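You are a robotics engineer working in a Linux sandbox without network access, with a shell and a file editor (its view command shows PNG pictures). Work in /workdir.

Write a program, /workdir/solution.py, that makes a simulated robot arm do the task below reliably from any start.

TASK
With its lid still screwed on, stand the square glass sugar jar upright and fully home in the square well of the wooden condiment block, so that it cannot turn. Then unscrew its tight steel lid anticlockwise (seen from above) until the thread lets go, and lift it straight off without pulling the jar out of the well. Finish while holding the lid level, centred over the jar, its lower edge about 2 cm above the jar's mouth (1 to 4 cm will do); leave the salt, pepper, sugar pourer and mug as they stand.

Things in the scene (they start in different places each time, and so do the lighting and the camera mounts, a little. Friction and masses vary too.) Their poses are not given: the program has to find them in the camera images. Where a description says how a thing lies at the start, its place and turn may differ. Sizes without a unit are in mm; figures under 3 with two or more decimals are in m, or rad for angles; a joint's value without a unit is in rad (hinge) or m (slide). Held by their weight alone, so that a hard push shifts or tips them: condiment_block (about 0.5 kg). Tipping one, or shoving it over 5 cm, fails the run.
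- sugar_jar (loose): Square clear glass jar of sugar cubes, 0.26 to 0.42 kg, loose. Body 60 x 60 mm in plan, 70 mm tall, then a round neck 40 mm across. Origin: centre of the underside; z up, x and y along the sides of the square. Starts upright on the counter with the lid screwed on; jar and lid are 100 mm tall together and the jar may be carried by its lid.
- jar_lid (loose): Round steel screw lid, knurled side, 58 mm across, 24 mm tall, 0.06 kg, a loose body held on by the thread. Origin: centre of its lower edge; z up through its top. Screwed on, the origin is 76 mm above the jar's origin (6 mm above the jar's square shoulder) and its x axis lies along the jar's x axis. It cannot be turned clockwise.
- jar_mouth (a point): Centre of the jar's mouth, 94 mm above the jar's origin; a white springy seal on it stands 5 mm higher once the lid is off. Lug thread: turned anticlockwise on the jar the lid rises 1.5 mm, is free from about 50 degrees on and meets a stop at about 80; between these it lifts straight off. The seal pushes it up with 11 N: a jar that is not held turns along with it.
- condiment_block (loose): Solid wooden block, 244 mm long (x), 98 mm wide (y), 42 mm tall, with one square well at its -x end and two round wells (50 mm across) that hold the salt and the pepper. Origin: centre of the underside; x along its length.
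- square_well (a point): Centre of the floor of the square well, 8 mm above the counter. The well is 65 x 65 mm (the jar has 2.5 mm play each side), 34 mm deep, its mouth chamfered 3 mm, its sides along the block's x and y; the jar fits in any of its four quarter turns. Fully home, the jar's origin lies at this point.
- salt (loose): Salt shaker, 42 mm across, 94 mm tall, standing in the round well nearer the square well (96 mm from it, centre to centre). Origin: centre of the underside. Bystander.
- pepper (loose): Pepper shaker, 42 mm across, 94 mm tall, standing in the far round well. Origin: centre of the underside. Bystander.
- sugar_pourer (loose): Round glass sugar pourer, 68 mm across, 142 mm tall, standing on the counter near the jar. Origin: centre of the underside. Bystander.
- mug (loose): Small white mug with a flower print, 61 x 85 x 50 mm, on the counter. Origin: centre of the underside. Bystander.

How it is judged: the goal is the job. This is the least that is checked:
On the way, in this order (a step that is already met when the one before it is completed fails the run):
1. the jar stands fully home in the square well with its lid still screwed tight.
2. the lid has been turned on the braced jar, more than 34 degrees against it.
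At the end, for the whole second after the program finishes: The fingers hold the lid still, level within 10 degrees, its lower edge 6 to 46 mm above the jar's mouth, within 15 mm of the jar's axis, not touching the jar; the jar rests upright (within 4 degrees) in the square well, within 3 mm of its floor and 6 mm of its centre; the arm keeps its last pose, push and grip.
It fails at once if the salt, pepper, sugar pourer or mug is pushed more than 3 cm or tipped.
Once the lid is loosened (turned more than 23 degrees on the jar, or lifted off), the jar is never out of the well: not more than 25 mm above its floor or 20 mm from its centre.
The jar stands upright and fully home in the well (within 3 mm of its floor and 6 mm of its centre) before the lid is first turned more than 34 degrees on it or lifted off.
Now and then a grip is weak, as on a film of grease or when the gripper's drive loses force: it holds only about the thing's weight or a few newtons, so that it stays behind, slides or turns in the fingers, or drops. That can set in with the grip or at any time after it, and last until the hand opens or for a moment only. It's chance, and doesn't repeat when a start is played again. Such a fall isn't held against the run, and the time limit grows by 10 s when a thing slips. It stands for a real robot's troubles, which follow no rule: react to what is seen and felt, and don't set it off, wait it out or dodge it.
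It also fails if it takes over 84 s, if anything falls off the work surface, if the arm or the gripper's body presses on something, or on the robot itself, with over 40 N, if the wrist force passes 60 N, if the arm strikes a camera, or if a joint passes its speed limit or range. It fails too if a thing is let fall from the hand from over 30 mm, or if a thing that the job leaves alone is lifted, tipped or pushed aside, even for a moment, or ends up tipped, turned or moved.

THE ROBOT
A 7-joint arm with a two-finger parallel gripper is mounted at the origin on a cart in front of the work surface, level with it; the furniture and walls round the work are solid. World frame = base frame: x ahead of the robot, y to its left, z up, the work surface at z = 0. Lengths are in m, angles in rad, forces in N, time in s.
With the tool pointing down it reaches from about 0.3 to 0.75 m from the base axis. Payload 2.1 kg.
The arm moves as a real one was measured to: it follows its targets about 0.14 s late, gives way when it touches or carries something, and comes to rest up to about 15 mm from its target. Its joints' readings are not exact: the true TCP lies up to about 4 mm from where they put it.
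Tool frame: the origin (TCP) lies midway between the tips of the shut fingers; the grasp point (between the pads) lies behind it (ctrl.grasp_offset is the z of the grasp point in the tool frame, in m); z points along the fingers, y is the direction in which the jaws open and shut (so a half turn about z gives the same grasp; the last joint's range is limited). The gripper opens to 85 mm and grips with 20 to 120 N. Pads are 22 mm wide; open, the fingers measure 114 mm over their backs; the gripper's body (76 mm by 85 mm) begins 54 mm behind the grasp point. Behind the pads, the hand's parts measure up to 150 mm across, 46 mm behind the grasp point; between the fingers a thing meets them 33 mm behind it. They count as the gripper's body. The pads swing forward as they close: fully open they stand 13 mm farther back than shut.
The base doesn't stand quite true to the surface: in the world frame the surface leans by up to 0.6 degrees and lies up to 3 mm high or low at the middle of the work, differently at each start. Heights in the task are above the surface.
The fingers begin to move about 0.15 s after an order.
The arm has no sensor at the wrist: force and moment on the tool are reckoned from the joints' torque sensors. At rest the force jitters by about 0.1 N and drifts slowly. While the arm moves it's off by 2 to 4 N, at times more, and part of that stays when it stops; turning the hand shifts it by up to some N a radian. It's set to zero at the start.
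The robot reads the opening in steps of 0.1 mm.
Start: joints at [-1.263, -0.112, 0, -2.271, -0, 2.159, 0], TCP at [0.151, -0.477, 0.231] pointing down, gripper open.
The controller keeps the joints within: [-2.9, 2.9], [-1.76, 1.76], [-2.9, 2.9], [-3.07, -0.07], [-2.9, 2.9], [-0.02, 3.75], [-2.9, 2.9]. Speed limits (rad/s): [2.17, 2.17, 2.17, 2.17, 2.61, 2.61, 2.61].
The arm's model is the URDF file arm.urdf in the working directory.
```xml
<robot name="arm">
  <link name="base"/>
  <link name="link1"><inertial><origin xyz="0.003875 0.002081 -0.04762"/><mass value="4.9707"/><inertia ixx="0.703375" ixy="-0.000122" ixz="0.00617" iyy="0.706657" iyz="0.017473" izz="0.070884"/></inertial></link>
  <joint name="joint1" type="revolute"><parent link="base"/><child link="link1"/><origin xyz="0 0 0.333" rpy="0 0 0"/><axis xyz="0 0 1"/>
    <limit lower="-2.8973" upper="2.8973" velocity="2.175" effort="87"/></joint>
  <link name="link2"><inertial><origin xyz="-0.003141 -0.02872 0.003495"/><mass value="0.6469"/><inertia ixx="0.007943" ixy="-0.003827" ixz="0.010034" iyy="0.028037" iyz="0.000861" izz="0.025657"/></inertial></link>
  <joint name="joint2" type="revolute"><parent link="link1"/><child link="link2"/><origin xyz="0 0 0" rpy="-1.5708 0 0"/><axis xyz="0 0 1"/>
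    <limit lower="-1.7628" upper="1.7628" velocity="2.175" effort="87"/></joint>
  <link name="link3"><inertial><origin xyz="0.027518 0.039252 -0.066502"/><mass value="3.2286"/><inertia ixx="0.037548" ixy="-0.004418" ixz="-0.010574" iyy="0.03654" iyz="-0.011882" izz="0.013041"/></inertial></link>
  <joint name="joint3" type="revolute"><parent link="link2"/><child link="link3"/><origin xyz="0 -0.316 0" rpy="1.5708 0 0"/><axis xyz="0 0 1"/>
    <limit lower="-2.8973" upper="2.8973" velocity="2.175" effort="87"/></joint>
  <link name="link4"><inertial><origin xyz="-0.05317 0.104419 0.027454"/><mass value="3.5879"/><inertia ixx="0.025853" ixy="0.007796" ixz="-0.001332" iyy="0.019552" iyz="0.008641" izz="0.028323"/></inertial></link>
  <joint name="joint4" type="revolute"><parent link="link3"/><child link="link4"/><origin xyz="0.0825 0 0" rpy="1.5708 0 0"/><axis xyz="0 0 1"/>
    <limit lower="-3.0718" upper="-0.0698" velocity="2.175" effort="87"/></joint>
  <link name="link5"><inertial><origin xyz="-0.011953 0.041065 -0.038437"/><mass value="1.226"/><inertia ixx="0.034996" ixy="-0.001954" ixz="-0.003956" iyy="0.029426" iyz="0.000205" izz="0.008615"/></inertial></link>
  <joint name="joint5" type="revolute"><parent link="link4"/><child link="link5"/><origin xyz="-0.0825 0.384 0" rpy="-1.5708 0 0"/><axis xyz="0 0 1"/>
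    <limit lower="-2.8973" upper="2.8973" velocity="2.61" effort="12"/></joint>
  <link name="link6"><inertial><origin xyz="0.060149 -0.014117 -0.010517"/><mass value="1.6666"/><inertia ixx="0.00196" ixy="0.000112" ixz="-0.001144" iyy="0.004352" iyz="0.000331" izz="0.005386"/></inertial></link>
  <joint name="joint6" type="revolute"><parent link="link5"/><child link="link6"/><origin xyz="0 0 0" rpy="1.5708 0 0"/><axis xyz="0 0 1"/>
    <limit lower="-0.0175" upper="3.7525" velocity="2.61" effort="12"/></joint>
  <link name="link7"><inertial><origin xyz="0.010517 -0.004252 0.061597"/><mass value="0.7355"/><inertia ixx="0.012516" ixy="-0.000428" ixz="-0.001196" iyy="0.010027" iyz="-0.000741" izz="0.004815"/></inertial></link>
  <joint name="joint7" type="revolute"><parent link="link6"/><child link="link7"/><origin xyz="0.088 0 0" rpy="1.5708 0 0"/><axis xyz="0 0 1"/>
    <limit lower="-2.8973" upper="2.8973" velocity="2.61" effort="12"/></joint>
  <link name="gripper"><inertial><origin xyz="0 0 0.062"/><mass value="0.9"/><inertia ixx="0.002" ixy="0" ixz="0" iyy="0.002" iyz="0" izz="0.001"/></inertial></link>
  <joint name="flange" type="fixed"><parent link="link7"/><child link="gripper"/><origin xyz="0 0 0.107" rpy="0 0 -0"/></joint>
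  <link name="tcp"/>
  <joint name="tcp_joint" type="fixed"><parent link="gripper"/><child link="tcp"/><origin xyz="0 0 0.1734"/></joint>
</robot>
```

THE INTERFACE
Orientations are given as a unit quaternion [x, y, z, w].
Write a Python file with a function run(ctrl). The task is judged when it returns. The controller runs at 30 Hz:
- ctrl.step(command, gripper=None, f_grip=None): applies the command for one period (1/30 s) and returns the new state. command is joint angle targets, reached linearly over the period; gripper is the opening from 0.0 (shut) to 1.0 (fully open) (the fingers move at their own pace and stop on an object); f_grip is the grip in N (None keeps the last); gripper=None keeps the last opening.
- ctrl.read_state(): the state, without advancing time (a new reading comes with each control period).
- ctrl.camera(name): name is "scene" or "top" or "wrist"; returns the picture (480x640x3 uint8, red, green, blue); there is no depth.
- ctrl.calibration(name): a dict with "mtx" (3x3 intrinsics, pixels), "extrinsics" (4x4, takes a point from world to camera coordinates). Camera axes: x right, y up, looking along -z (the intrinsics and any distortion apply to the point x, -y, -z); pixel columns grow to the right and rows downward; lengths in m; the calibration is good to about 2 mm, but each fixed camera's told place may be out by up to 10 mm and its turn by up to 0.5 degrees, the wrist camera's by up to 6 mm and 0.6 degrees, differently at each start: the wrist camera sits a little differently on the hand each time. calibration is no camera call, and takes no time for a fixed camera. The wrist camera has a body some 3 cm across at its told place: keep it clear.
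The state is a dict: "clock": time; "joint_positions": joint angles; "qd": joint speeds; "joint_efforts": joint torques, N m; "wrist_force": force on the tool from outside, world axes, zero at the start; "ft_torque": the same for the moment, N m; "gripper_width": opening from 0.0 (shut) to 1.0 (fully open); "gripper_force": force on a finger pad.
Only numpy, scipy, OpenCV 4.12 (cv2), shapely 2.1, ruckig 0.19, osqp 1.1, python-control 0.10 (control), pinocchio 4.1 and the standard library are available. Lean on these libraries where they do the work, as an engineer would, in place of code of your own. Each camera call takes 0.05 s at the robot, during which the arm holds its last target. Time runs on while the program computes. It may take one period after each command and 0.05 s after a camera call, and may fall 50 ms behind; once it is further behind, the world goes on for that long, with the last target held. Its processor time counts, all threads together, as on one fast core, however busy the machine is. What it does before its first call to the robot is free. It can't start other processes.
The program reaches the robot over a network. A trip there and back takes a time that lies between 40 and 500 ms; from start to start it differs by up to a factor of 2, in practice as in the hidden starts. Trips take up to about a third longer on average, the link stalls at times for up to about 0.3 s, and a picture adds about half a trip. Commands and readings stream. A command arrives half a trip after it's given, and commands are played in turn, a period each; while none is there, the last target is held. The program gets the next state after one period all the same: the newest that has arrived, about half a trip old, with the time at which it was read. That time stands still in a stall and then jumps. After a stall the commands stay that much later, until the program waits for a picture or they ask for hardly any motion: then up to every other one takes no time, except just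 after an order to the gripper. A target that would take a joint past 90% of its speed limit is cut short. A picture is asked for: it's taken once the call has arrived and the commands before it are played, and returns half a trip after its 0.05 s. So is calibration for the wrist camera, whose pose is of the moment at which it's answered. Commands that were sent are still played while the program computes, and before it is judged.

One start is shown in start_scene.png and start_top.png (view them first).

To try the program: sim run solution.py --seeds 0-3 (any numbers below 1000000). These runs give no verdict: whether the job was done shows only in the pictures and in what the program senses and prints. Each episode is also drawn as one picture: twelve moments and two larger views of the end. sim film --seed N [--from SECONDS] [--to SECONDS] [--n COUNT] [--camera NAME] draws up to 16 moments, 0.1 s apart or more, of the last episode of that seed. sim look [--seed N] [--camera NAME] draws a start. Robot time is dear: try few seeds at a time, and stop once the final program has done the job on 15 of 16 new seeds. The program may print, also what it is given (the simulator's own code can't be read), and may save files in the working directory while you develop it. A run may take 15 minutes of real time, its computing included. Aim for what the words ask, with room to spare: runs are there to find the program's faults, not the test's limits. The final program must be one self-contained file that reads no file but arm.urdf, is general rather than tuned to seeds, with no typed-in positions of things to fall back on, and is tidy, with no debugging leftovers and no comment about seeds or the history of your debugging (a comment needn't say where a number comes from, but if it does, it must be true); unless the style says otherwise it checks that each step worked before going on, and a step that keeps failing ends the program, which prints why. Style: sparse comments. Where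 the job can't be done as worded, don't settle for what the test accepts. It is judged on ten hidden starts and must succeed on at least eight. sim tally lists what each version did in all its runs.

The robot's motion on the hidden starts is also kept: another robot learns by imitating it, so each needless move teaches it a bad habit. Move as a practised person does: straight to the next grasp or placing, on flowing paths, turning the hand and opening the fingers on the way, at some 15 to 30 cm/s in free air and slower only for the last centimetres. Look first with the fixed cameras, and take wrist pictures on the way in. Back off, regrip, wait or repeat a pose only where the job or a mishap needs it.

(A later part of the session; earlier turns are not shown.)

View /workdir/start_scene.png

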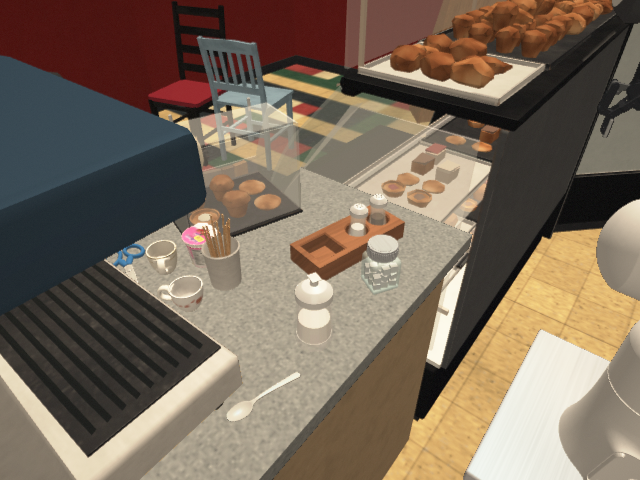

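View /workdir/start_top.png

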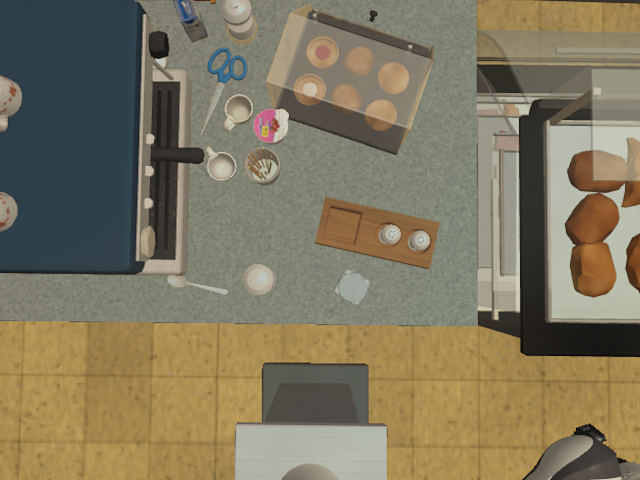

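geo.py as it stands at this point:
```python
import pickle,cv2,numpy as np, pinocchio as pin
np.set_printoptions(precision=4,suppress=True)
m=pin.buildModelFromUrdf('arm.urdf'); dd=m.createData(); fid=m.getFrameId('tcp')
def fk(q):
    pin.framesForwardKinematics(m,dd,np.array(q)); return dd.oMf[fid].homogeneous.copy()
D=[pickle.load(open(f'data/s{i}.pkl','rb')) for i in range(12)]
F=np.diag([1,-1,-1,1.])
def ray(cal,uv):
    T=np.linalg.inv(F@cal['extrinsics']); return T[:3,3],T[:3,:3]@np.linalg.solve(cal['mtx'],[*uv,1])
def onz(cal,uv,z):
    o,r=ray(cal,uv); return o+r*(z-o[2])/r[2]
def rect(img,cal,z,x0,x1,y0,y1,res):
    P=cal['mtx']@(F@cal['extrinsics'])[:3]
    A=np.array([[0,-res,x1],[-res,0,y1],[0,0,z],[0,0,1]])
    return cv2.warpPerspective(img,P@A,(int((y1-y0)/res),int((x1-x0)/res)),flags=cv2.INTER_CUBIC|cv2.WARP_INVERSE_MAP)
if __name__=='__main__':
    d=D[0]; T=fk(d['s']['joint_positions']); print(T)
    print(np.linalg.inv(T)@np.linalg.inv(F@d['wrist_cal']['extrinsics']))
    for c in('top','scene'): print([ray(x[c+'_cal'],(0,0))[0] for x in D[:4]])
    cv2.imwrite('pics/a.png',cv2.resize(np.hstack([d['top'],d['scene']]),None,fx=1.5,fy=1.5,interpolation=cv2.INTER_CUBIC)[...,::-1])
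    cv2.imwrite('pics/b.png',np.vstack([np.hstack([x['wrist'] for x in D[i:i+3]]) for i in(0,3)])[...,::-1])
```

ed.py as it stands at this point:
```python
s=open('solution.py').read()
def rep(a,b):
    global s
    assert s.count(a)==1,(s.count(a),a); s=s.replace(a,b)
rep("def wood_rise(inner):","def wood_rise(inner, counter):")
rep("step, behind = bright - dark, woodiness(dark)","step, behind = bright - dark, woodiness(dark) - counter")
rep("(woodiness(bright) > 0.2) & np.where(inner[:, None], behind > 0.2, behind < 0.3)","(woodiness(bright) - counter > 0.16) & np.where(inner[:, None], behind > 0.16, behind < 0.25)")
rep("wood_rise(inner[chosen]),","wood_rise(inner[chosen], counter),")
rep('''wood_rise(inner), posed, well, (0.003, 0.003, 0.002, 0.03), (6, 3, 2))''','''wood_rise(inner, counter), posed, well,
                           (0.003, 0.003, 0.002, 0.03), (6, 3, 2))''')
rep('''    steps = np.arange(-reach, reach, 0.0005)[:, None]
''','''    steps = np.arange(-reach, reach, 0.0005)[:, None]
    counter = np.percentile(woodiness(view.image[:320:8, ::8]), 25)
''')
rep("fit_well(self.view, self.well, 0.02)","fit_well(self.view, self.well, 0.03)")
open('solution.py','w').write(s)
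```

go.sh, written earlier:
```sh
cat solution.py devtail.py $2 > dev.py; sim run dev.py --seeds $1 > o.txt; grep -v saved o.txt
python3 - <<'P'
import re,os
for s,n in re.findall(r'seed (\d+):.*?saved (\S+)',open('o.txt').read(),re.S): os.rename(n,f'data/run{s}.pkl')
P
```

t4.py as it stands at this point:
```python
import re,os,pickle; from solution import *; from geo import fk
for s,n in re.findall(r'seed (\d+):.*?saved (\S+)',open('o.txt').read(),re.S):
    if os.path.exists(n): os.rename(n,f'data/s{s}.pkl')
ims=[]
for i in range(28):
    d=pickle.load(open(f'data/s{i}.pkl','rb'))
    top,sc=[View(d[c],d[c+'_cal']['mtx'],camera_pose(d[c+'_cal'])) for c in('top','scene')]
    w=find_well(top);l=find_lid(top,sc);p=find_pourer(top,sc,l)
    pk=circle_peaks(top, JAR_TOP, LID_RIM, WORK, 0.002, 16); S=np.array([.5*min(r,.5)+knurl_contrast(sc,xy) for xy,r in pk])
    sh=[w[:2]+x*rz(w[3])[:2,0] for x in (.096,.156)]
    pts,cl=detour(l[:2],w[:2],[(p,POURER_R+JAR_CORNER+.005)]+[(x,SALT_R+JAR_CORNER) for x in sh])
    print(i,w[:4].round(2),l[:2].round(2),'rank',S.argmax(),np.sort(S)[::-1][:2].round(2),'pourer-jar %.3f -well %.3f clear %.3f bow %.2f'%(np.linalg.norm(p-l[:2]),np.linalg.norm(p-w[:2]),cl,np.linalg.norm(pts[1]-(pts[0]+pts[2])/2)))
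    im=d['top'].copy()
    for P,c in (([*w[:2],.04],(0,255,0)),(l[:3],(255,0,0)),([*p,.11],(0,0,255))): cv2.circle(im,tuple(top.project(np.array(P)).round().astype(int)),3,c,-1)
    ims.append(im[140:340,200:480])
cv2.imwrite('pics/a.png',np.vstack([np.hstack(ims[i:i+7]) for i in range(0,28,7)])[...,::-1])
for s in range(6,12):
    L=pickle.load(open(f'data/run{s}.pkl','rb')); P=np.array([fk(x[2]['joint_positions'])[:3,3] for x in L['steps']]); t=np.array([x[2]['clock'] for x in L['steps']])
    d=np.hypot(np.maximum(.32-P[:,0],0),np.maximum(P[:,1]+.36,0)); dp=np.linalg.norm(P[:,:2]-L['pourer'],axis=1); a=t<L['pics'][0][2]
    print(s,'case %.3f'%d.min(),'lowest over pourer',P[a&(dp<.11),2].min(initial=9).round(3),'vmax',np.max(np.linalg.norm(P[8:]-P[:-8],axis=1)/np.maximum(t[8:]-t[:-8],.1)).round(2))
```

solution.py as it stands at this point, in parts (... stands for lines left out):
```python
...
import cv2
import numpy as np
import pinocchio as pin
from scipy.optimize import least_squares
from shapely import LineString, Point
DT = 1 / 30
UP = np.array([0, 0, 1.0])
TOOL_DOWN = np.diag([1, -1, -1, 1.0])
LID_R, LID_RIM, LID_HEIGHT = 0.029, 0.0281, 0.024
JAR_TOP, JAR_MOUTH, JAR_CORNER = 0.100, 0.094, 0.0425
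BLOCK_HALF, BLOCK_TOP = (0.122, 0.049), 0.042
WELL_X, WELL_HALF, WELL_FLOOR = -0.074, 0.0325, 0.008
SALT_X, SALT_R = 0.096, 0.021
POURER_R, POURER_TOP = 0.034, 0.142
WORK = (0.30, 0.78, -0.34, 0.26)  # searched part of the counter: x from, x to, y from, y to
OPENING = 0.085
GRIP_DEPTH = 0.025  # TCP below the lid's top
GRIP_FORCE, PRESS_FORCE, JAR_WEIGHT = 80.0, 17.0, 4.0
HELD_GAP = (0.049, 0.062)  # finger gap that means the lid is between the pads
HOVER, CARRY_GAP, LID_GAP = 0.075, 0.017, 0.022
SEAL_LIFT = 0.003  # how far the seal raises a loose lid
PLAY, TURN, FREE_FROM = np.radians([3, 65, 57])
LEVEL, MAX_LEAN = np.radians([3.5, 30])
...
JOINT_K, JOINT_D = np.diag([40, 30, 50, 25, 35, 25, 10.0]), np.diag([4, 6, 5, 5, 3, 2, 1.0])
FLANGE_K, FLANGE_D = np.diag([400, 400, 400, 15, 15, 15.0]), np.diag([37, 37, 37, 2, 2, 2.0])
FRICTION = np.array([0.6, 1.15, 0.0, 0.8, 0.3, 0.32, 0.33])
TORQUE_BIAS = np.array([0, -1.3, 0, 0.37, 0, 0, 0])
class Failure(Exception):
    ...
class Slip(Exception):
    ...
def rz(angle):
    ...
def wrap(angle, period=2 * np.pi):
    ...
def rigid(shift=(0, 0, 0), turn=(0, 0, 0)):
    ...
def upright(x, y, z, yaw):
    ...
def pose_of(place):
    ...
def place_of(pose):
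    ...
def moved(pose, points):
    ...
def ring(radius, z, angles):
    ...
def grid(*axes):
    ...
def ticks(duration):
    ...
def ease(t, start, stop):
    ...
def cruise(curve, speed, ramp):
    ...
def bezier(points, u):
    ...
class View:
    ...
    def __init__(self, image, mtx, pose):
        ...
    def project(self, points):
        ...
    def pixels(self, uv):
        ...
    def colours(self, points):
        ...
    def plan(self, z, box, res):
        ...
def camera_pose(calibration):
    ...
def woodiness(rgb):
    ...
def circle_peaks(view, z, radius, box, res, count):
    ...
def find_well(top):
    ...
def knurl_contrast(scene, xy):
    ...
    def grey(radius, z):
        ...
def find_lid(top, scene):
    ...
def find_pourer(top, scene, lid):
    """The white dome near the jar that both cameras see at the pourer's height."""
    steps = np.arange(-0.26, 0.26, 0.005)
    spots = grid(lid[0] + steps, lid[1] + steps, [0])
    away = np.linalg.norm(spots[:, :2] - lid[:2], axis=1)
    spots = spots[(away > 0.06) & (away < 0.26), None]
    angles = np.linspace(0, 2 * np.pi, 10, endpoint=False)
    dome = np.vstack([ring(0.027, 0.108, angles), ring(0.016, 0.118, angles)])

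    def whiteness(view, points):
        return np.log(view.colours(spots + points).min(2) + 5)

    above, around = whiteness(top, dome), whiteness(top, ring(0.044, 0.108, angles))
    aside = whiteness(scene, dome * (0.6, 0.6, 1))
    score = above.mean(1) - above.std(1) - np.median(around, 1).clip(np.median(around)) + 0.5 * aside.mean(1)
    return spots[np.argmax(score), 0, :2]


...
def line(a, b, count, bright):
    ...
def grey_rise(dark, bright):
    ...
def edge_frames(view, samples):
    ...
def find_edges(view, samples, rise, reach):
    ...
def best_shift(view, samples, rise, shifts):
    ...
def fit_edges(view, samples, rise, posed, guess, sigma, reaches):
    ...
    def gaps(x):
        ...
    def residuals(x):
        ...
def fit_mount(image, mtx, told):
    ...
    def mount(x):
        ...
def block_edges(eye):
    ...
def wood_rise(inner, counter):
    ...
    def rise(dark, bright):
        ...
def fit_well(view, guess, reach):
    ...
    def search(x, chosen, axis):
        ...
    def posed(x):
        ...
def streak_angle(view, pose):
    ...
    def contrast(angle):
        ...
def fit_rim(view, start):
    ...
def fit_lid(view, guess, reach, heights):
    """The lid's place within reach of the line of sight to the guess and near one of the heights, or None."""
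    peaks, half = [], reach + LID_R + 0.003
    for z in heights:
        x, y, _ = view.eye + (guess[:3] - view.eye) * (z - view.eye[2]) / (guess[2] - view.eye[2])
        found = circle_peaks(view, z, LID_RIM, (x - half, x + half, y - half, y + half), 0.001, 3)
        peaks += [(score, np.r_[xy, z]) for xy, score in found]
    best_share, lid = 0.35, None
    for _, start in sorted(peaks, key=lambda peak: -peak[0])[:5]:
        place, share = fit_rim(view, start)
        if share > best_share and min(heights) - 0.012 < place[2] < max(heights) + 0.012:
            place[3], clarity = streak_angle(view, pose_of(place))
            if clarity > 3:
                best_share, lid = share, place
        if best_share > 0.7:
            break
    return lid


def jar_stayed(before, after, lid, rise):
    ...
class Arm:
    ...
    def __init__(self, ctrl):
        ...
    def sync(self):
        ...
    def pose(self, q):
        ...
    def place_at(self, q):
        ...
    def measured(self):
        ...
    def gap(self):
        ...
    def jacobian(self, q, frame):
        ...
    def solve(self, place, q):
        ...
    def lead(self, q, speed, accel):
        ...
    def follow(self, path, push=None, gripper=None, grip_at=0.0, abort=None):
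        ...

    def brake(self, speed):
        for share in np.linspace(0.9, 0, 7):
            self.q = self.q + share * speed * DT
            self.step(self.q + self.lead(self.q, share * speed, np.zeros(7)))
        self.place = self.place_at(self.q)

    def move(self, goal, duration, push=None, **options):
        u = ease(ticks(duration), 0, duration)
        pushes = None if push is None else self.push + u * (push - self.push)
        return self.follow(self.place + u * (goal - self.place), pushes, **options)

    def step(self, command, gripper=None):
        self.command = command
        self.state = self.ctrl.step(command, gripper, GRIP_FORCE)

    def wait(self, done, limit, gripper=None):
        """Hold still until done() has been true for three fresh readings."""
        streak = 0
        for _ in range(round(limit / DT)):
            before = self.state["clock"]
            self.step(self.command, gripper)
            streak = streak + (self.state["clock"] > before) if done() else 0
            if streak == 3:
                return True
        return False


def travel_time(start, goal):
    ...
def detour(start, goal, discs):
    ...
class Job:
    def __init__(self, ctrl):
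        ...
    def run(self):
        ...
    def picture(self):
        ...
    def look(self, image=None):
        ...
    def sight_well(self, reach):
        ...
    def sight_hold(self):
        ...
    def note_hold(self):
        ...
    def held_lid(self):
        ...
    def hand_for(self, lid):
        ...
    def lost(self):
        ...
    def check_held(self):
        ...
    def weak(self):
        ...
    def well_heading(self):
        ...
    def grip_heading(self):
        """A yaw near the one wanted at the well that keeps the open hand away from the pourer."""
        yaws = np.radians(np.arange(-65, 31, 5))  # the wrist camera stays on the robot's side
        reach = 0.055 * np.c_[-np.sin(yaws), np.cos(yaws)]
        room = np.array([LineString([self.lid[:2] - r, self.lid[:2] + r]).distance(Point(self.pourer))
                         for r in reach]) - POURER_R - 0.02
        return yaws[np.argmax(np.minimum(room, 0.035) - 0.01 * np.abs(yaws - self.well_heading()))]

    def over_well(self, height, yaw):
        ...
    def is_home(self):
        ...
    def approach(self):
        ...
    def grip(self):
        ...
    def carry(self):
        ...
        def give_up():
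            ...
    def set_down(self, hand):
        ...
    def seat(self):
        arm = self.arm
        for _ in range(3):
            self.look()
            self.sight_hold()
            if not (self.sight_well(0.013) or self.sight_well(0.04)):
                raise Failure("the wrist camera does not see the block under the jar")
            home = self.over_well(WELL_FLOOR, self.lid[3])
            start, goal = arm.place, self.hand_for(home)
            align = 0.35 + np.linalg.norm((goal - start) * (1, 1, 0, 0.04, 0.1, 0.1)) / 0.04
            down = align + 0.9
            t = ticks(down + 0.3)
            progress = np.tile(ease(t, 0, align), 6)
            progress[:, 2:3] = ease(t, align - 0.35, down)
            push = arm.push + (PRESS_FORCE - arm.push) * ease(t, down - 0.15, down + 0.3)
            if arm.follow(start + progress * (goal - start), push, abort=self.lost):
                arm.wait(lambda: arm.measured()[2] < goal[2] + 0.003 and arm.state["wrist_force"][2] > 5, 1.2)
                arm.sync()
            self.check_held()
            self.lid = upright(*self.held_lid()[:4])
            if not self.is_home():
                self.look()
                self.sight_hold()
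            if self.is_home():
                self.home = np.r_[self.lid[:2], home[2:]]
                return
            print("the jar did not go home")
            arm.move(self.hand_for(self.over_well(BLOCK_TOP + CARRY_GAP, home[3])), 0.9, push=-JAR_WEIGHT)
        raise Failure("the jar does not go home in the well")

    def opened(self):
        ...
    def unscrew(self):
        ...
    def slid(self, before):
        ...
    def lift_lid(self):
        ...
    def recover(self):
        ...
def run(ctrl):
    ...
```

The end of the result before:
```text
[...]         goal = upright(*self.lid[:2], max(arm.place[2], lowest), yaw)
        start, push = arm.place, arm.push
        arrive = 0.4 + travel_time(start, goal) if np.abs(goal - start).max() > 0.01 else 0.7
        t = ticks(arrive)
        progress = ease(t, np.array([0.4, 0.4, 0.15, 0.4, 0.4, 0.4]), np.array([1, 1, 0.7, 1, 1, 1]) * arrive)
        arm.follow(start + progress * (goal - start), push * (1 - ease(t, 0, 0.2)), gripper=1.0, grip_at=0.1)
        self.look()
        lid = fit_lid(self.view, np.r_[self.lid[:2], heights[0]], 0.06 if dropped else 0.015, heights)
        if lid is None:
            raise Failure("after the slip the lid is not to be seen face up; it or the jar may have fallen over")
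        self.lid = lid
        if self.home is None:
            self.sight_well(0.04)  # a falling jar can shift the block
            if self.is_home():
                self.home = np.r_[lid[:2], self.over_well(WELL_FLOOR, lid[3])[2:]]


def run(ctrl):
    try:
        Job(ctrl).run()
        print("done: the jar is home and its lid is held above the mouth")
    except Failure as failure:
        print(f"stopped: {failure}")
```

```bash
cd /workdir; bash go.sh 18 | grep -v '^    grip  \|printed' | sed 's/   0.    0. \]/]/g; s/  */ /g'; sim film --seed 18 --from 4.2 --to 8.5 --n 6 --camera top;  sim film --seed 18 --from 4.2 --to 8.5 --n 6 --camera scene; python3 - <<'E'
from geo import *
d=pickle.load(open('data/s18.pkl','rb'))
out=[]
for c in('top','scene'):
    im=cv2.resize(d[c],None,fx=1.5,fy=1.5); P=d[c+'_cal']['mtx']@(F@d[c+'_cal']['extrinsics'])[:3]
    for z,col in((.07,(255,0,0)),(.2,(255,255,0)),(.3,(0,255,0)),(.44,(0,255,255))):
        h=np.array([[.8,.25,z,1],[.47,.25,z,1],[.47,.4,z,1]])@P.T; cv2.polylines(im,[(h[:,:2]/h[:,2:]*1.5).astype(np.int32)],False,col)
    out.append(im)
cv2.imwrite('pics/a.png',np.hstack(out)[...,::-1])
E
```

View /workdir/pics/a.png

```text
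seed 18: ran (16.81 s, 0.43 s of it while the program computed)
 peaks (forces smoothed over 0.04 s; joint_speed as a share of its limit): {'wrist_N': 17.83, 'joint_speed': 0.51}
 approach t=5.1 lid [492.4 165.3 101.6 137.2] well [ 578.9 -6.2 1.6 -102. 0. 0. ] held None F [-0.9 -1.3 -0.3] open None
 seat t=11.4 lid [581.2 -5.3 110. 168.4] well [ 581.9 -5.7 2.1 -101.8 0. 0. ] held [ 1.9 -0. 23.4 -167.5 0. 0.1] F [ 0.9 -2.3 11.8] open -2.8
 unscrew t=13.6 lid [ 580.8 -4.8 108.6 -123.7 0. 0. ] well [ 581.9 -5.7 2.1 -101.9 0. 0. ] held [ 1.9 0.1 23.5 -167.4 0. -0.2] F [ 0.3 -4.6 16.6] open 65.2
 lift_lid t=15.3 lid [ 581.4 -4.6 149.5 -123.8 0. 0. ] well [ 581.9 -5.7 2.1 -101.9 0. 0. ] held [ 1.9 0.1 23.4 -167.5 0. -0.1] F [-0. -3.4 0.1] open 65.1
 done: the jar is home and its lid is held above the mouth
 err [-0.4 0.1 -0.3] [0.3 2.3 1.9] [-0.8 1.1 0.4] [-0.7 0.4 -0.1] [-0.3 0.4 -1.6] [ 0.2 0.6 -0.5]
 fits M1.00 L1.00 c6 W0.20 01 L0.70 T0.68 c7 L0.69 T0.69 L0.40 T0.48 L0.23 T0.51 L0.19 T0.41 W0.54 11 L0.67 T0.67 c7 L0.66 T0.65 L0.18 T0.47 L0.21 T0.41 L0.19 T0.39 W0.34 10 L0.67 T0.64 c7 L0.67 T0.62 L0.17 T0.47 L0.15 T0.47 L0.20 T0.40 same0.94/high-0.22
seed 18 drawn, picture: /workdir/pics/film_43_18.png
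1 run
picture: /workdir/pics/part_0_18.png
picture: /workdir/pics/part_1_18.png
```

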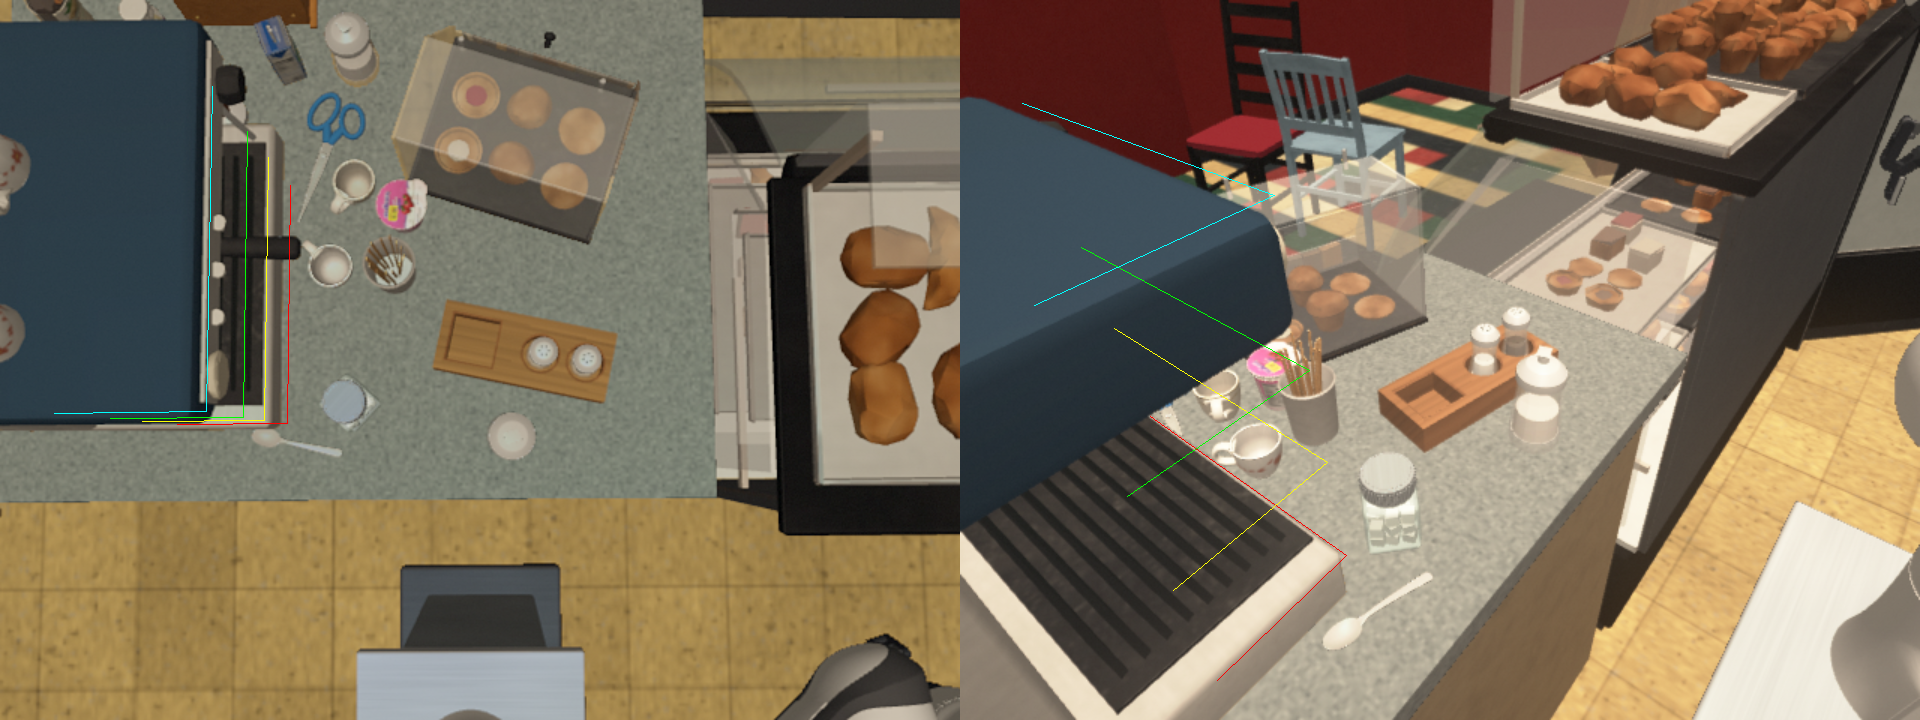

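```bash
cd /workdir; cat > ed.py <<'E'
s=open('solution.py').read()
def rep(a,b):
    global s
    assert s.count(a)==1,(s.count(a),a); s=s.replace(a,b)
rep("np.arange(-65, 31, 5))  # the wrist camera stays on the robot's side","np.arange(-45, 46, 5))  # the wrist camera stays on the robot's side, clear of furniture")
rep("if best_share > 0.7:","if best_share > 0.55:")
rep("np.arange(-0.26, 0.26, 0.005)","np.arange(-0.33, 0.33, 0.006)")
rep("spots = spots[(away > 0.06) & (away < 0.26), None]","inside = np.all((spots[:, :2] > WORK[::2]) & (spots[:, :2] < WORK[1::2]), 1)\n    spots = spots[inside & (away > 0.06) & (away < 0.33), None]")
rep('''    def wait(self, done, limit, gripper=None):
        """Hold still until done() has been true for three fresh readings."""''','''    def wait(self, done, limit):
        """Hold still until done() has been true for three fresh readings, or for the time limit."""''')
rep("self.step(self.command, gripper)\n","self.step(self.command)\n")
rep('''            if streak == 3:
                return True
        return False
''','''            if streak == 3:
                return
''')
rep("def move(self, goal, duration, push=None, **options):","def move(self, goal, duration, push, abort=None):")
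rep('''        pushes = None if push is None else self.push + u * (push - self.push)
        return self.follow(self.place + u * (goal - self.place), pushes, **options)''','''        self.follow(self.place + u * (goal - self.place), self.push + u * (push - self.push), abort=abort)''')
rep("            push = arm.push + (PRESS_FORCE - arm.push) * ease(t, down - 0.15, down + 0.3)","            press = 0 if self.weak() else PRESS_FORCE\n            push = arm.push + (press - arm.push) * ease(t, down - 0.15, down + 0.3)")
open('solution.py','w').write(s)
E
python3 ed.py; python3 t4.py | cut -c1-130 | awk '{print $1,$(NF-6),$(NF-4),$(NF-2)}' | head -28 | tr '\n' ';'; echo; sim run solution.py --seeds 100-107
```

```text
0 0.134 0.176 0.028;1 0.180 0.126 0.028;2 0.180 0.204 0.027;3 0.135 0.155 0.033;4 0.199 0.164 0.032;5 0.216 0.202 0.028;6 0.239 0.245 0.028;7 0.150 0.118 0.026;8 0.156 0.167 0.033;9 0.162 0.151 0.027;10 0.156 0.153 0.025;11 0.130 0.109 0.027;12 0.150 0.219 0.032;13 0.198 0.194 0.026;14 0.213 0.139 0.033;15 0.158 0.158 0.033;16 0.272 0.255 0.026;17 0.199 0.137 0.030;18 0.227 0.144 0.033;19 0.244 0.176 0.033;20 0.193 0.225 0.026;21 0.168 0.162 0.023;22 0.230 0.138 0.033;23 0.188 0.269 0.032;24 0.166 0.179 0.025;25 0.163 0.125 0.026;26 0.203 0.145 0.032;27 0.259 0.187 0.025;
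seed 100: ran (16.64 s, 0.32 s of it while the program computed)
  peaks (forces smoothed over 0.04 s; joint_speed as a share of its limit): {'wrist_N': 17.96, 'joint_speed': 0.51}
  printed:
    done: the jar is home and its lid is held above the mouth
seed 101: ran (17.24 s, 0.34 s of it while the program computed)
  peaks (forces smoothed over 0.04 s; joint_speed as a share of its limit): {'wrist_N': 17.68, 'joint_speed': 0.51}
  printed:
    done: the jar is home and its lid is held above the mouth
seed 102: ran (16.27 s, 0.32 s of it while the program computed)
  peaks (forces smoothed over 0.04 s; joint_speed as a share of its limit): {'wrist_N': 18.5, 'joint_speed': 0.51}
  printed:
    done: the jar is home and its lid is held above the mouth
seed 103: ran (15.52 s, 0.23 s of it while the program computed)
  peaks (forces smoothed over 0.04 s; joint_speed as a share of its limit): {'wrist_N': 18.71, 'joint_speed': 0.49}
  printed:
    done: the jar is home and its lid is held above the mouth
seed 104: ran (20.52 s, 0.22 s of it while the program computed)
  peaks (forces smoothed over 0.04 s; joint_speed as a share of its limit): {'wrist_N': 17.77, 'joint_speed': 0.51}
  printed:
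    gripping again: the fingers slid on the lid
    done: the jar is home and its lid is held above the mouth
seed 105: ran (17.27 s, 0.23 s of it while the program computed)
  peaks (forces smoothed over 0.04 s; joint_speed as a share of its limit): {'wrist_N': 35.57, 'joint_speed': 0.51}
  printed:
    done: the jar is home and its lid is held above the mouth
seed 106: ran (17.28 s, 0.22 s of it while the program computed)
  peaks (forces smoothed over 0.04 s; joint_speed as a share of its limit): {'wrist_N': 18.23, 'joint_speed': 0.51}
  printed:
    done: the jar is home and its lid is held above the mouth
seed 107: ran (16.96 s, 0.18 s of it while the program computed)
  peaks (forces smoothed over 0.04 s; joint_speed as a share of its limit): {'wrist_N': 18.85, 'joint_speed': 0.51}
  printed:
    done: the jar is home and its lid is held above the mouth
seed 100 drawn, picture: /workdir/pics/film_51_100.png
seed 101 drawn, picture: /workdir/pics/film_51_101.png
seed 102 drawn, picture: /workdir/pics/film_51_102.png
seed 103 drawn, picture: /workdir/pics/film_51_103.png
seed 104 drawn, picture: /workdir/pics/film_51_104.png
seed 105 drawn, picture: /workdir/pics/film_51_105.png
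seed 106 drawn, picture: /workdir/pics/film_51_106.png
seed 107 drawn, picture: /workdir/pics/film_51_107.png
8 run
```

View /workdir/pics/film_51_105.png

```bash
cd /workdir; sim film --seed 105 --from 9 --to 15 --n 16 --camera wrist; cat > sheet.py <<'E'
import cv2,numpy as np,sys,glob
o=[]
for f in sys.argv[1:]:
    im=cv2.imread(f); a=cv2.resize(im[675:,:600],(400,300)); b=cv2.resize(im[450+60:450+170,900+100:900+210],(300,300),interpolation=cv2.INTER_CUBIC); x=np.hstack([a,b]); cv2.putText(x,f[-7:-4],(5,290),0,.8,(0,255,255),2); o.append(x)
cv2.imwrite('pics/a.png',np.vstack([np.hstack(o[i:i+2]) for i in range(0,len(o),2)]))
E
python3 sheet.py pics/film_51_10*.png
```

View /workdir/pics/a.png

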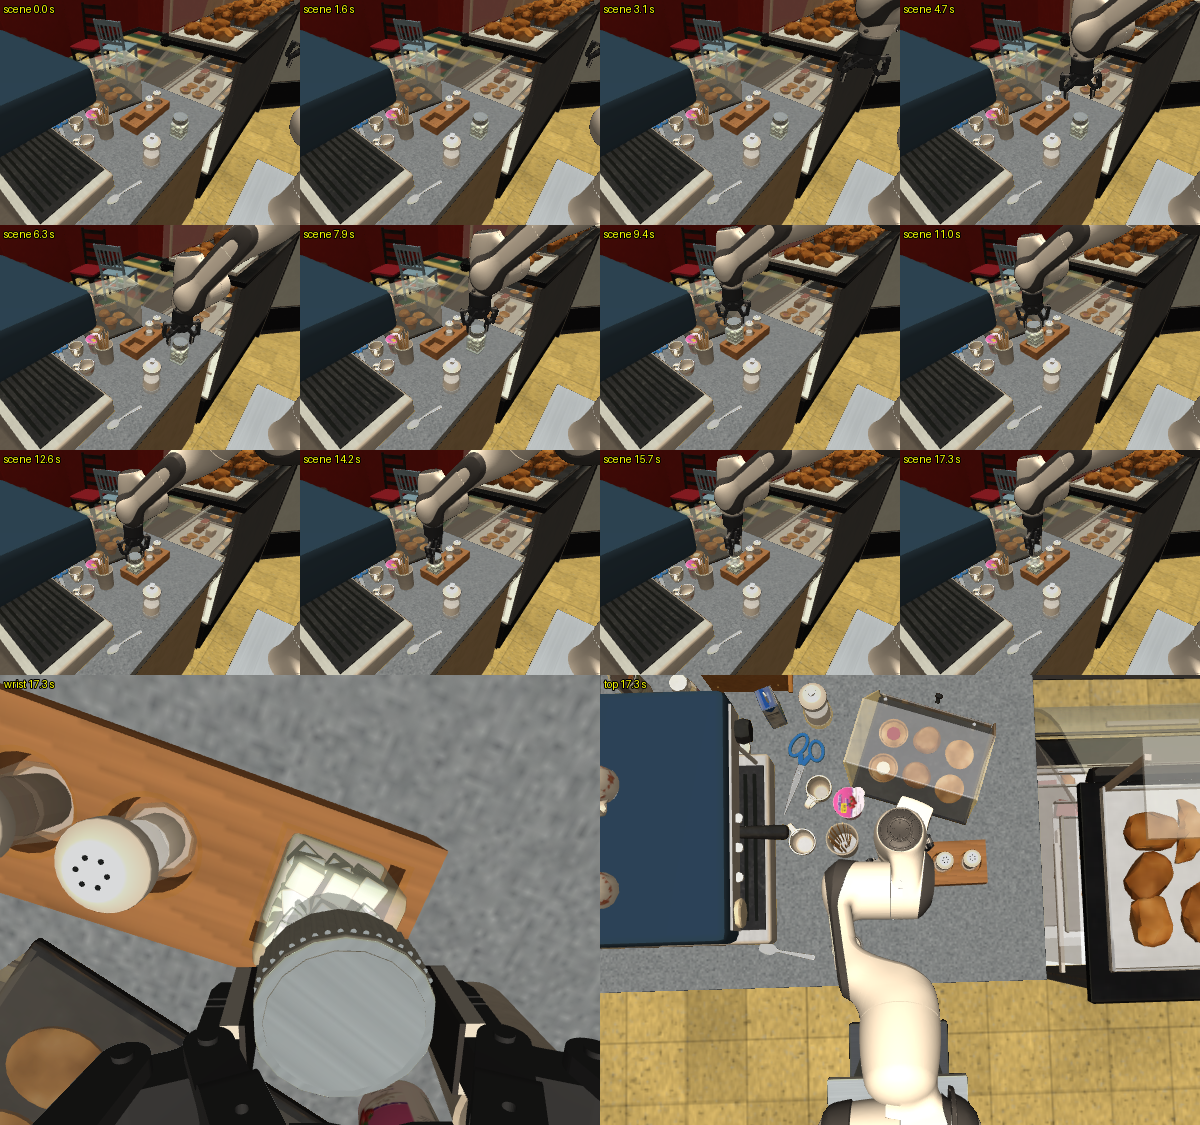

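```text
picture: /workdir/pics/part_2_105.png
```

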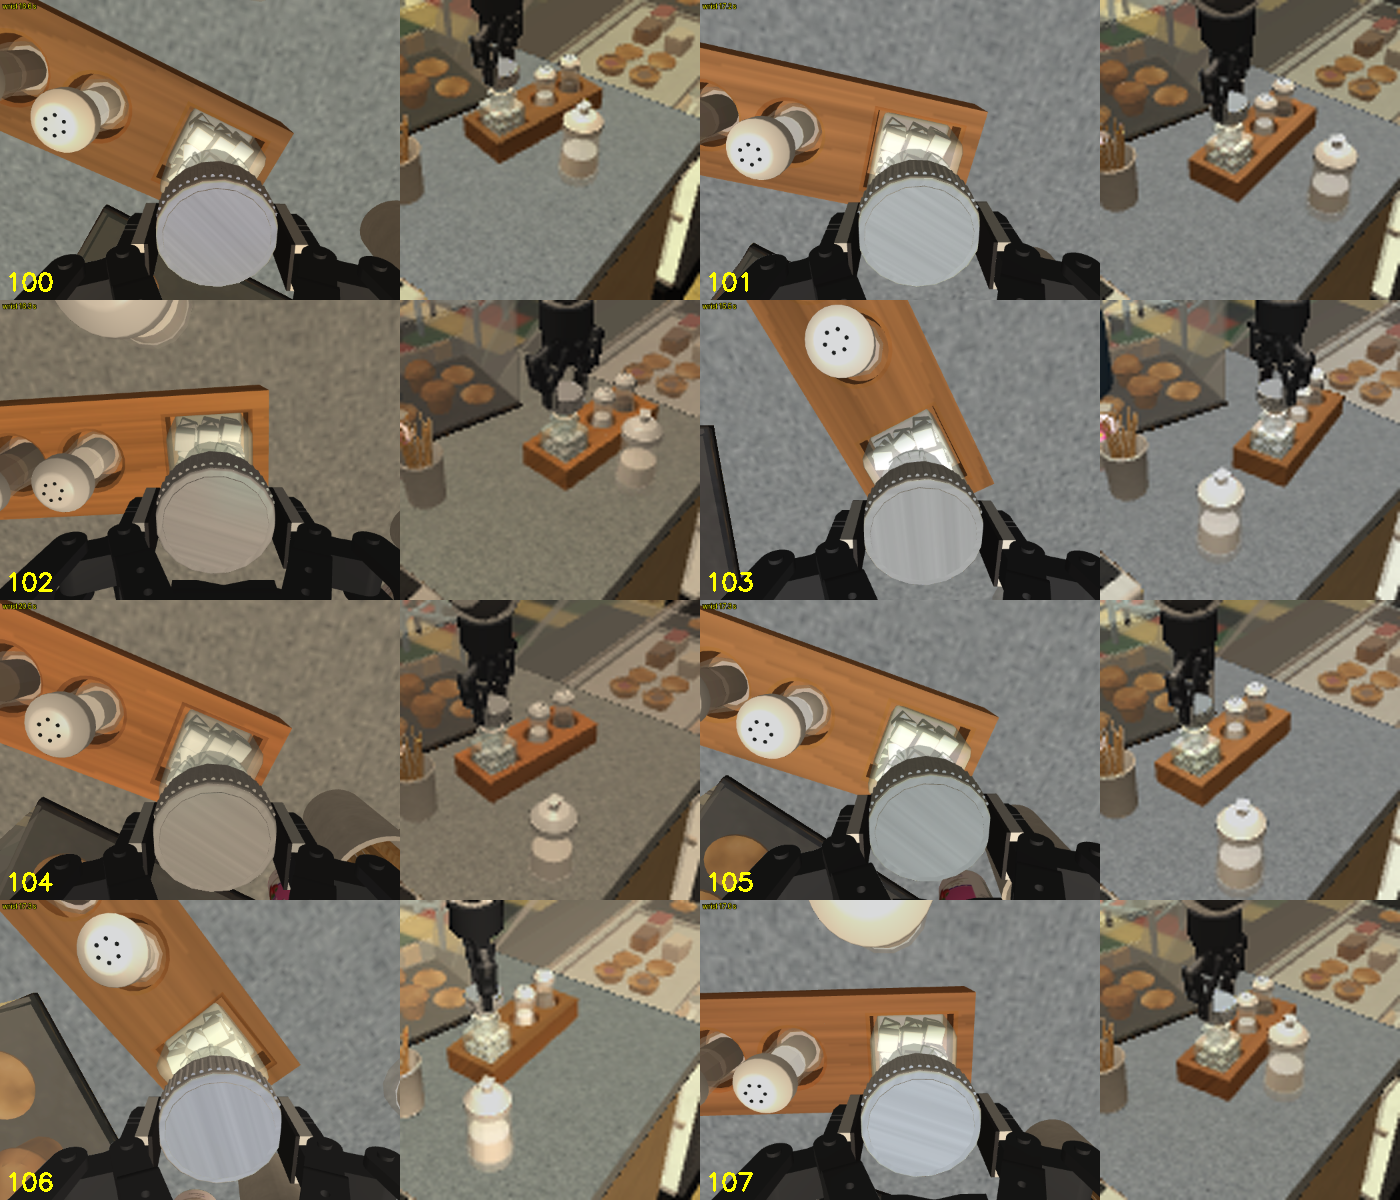

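View /workdir/pics/part_2_105.png

```bash
cd /workdir; bash go.sh 105 | sed 's/   0.    0. \]/]/g; s/  */ /g'; python3 show.py 105
```

View /workdir/pics/b.png

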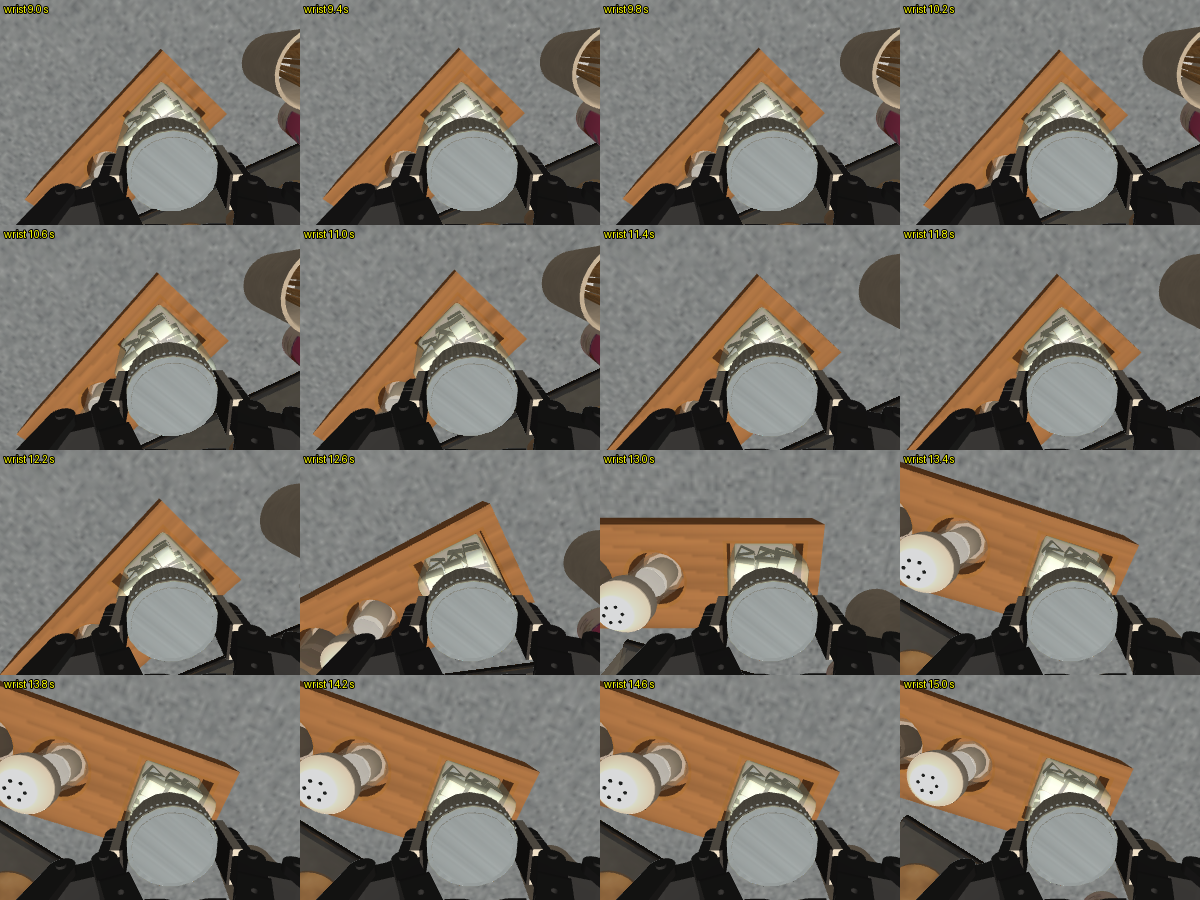

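```text
seed 105: ran (17.27 s, 0.22 s of it while the program computed)
 peaks (forces smoothed over 0.04 s; joint_speed as a share of its limit): {'wrist_N': 35.57, 'joint_speed': 0.51}
 printed:
 approach t=4.7 lid [447.8 -82.7 103.6 1.4] well [632.6 -17.8 0.6 -89.8] held None F [-1.2 -1.3 -1. ] open None
 grip t=6.6 lid [447.8 -82.7 103.6 1.4] well [632.6 -17.8 0.6 -89.8] held [ 0.9 0. 22.4 46.2 -0.1 0.2] F [-0.2 -0.4 0.6] open None
 seat t=11.4 lid [630.7 -17.8 109.1 0.5] well [631.5 -18. 2.9 -89.7] held [ 1.6 0. 22.3 47.3 -0.2 0.1] F [-2.7 0.8 28.9] open -2.8
 unscrew t=13.8 lid [631.1 -16.5 108.8 68.7] well [631.5 -18. 2.9 -89. ] held [ 1.9 0.2 21.9 47.6 -0. 0.1] F [-2.1 -2.9 16.9] open 64.7
 lift_lid t=15.8 lid [631. -16.5 149.8 69. ] well [631.5 -18. 2.9 -89. ] held [ 2.1 0.2 21.5 47.9 0. 0.1] F [-2.5 -2.1 -1.2] open 65.0
 done: the jar is home and its lid is held above the mouth
 err [-0.9 -0. 0.1] [1.3 2.5 2.6] [-0.4 0.1 -0.4] [-0.8 0.2 -1.8] [0.3 0.9 0.1] [ 0.2 1.2 -0.7]
 fits M1.00 L1.00 c8 W0.40 11 L0.84 c9 W0.44 11 L0.84 c10 W0.45 11 L0.82 c10 same0.97/high-0.42
seed 105 drawn, picture: /workdir/pics/film_52_105.png
1 run
```

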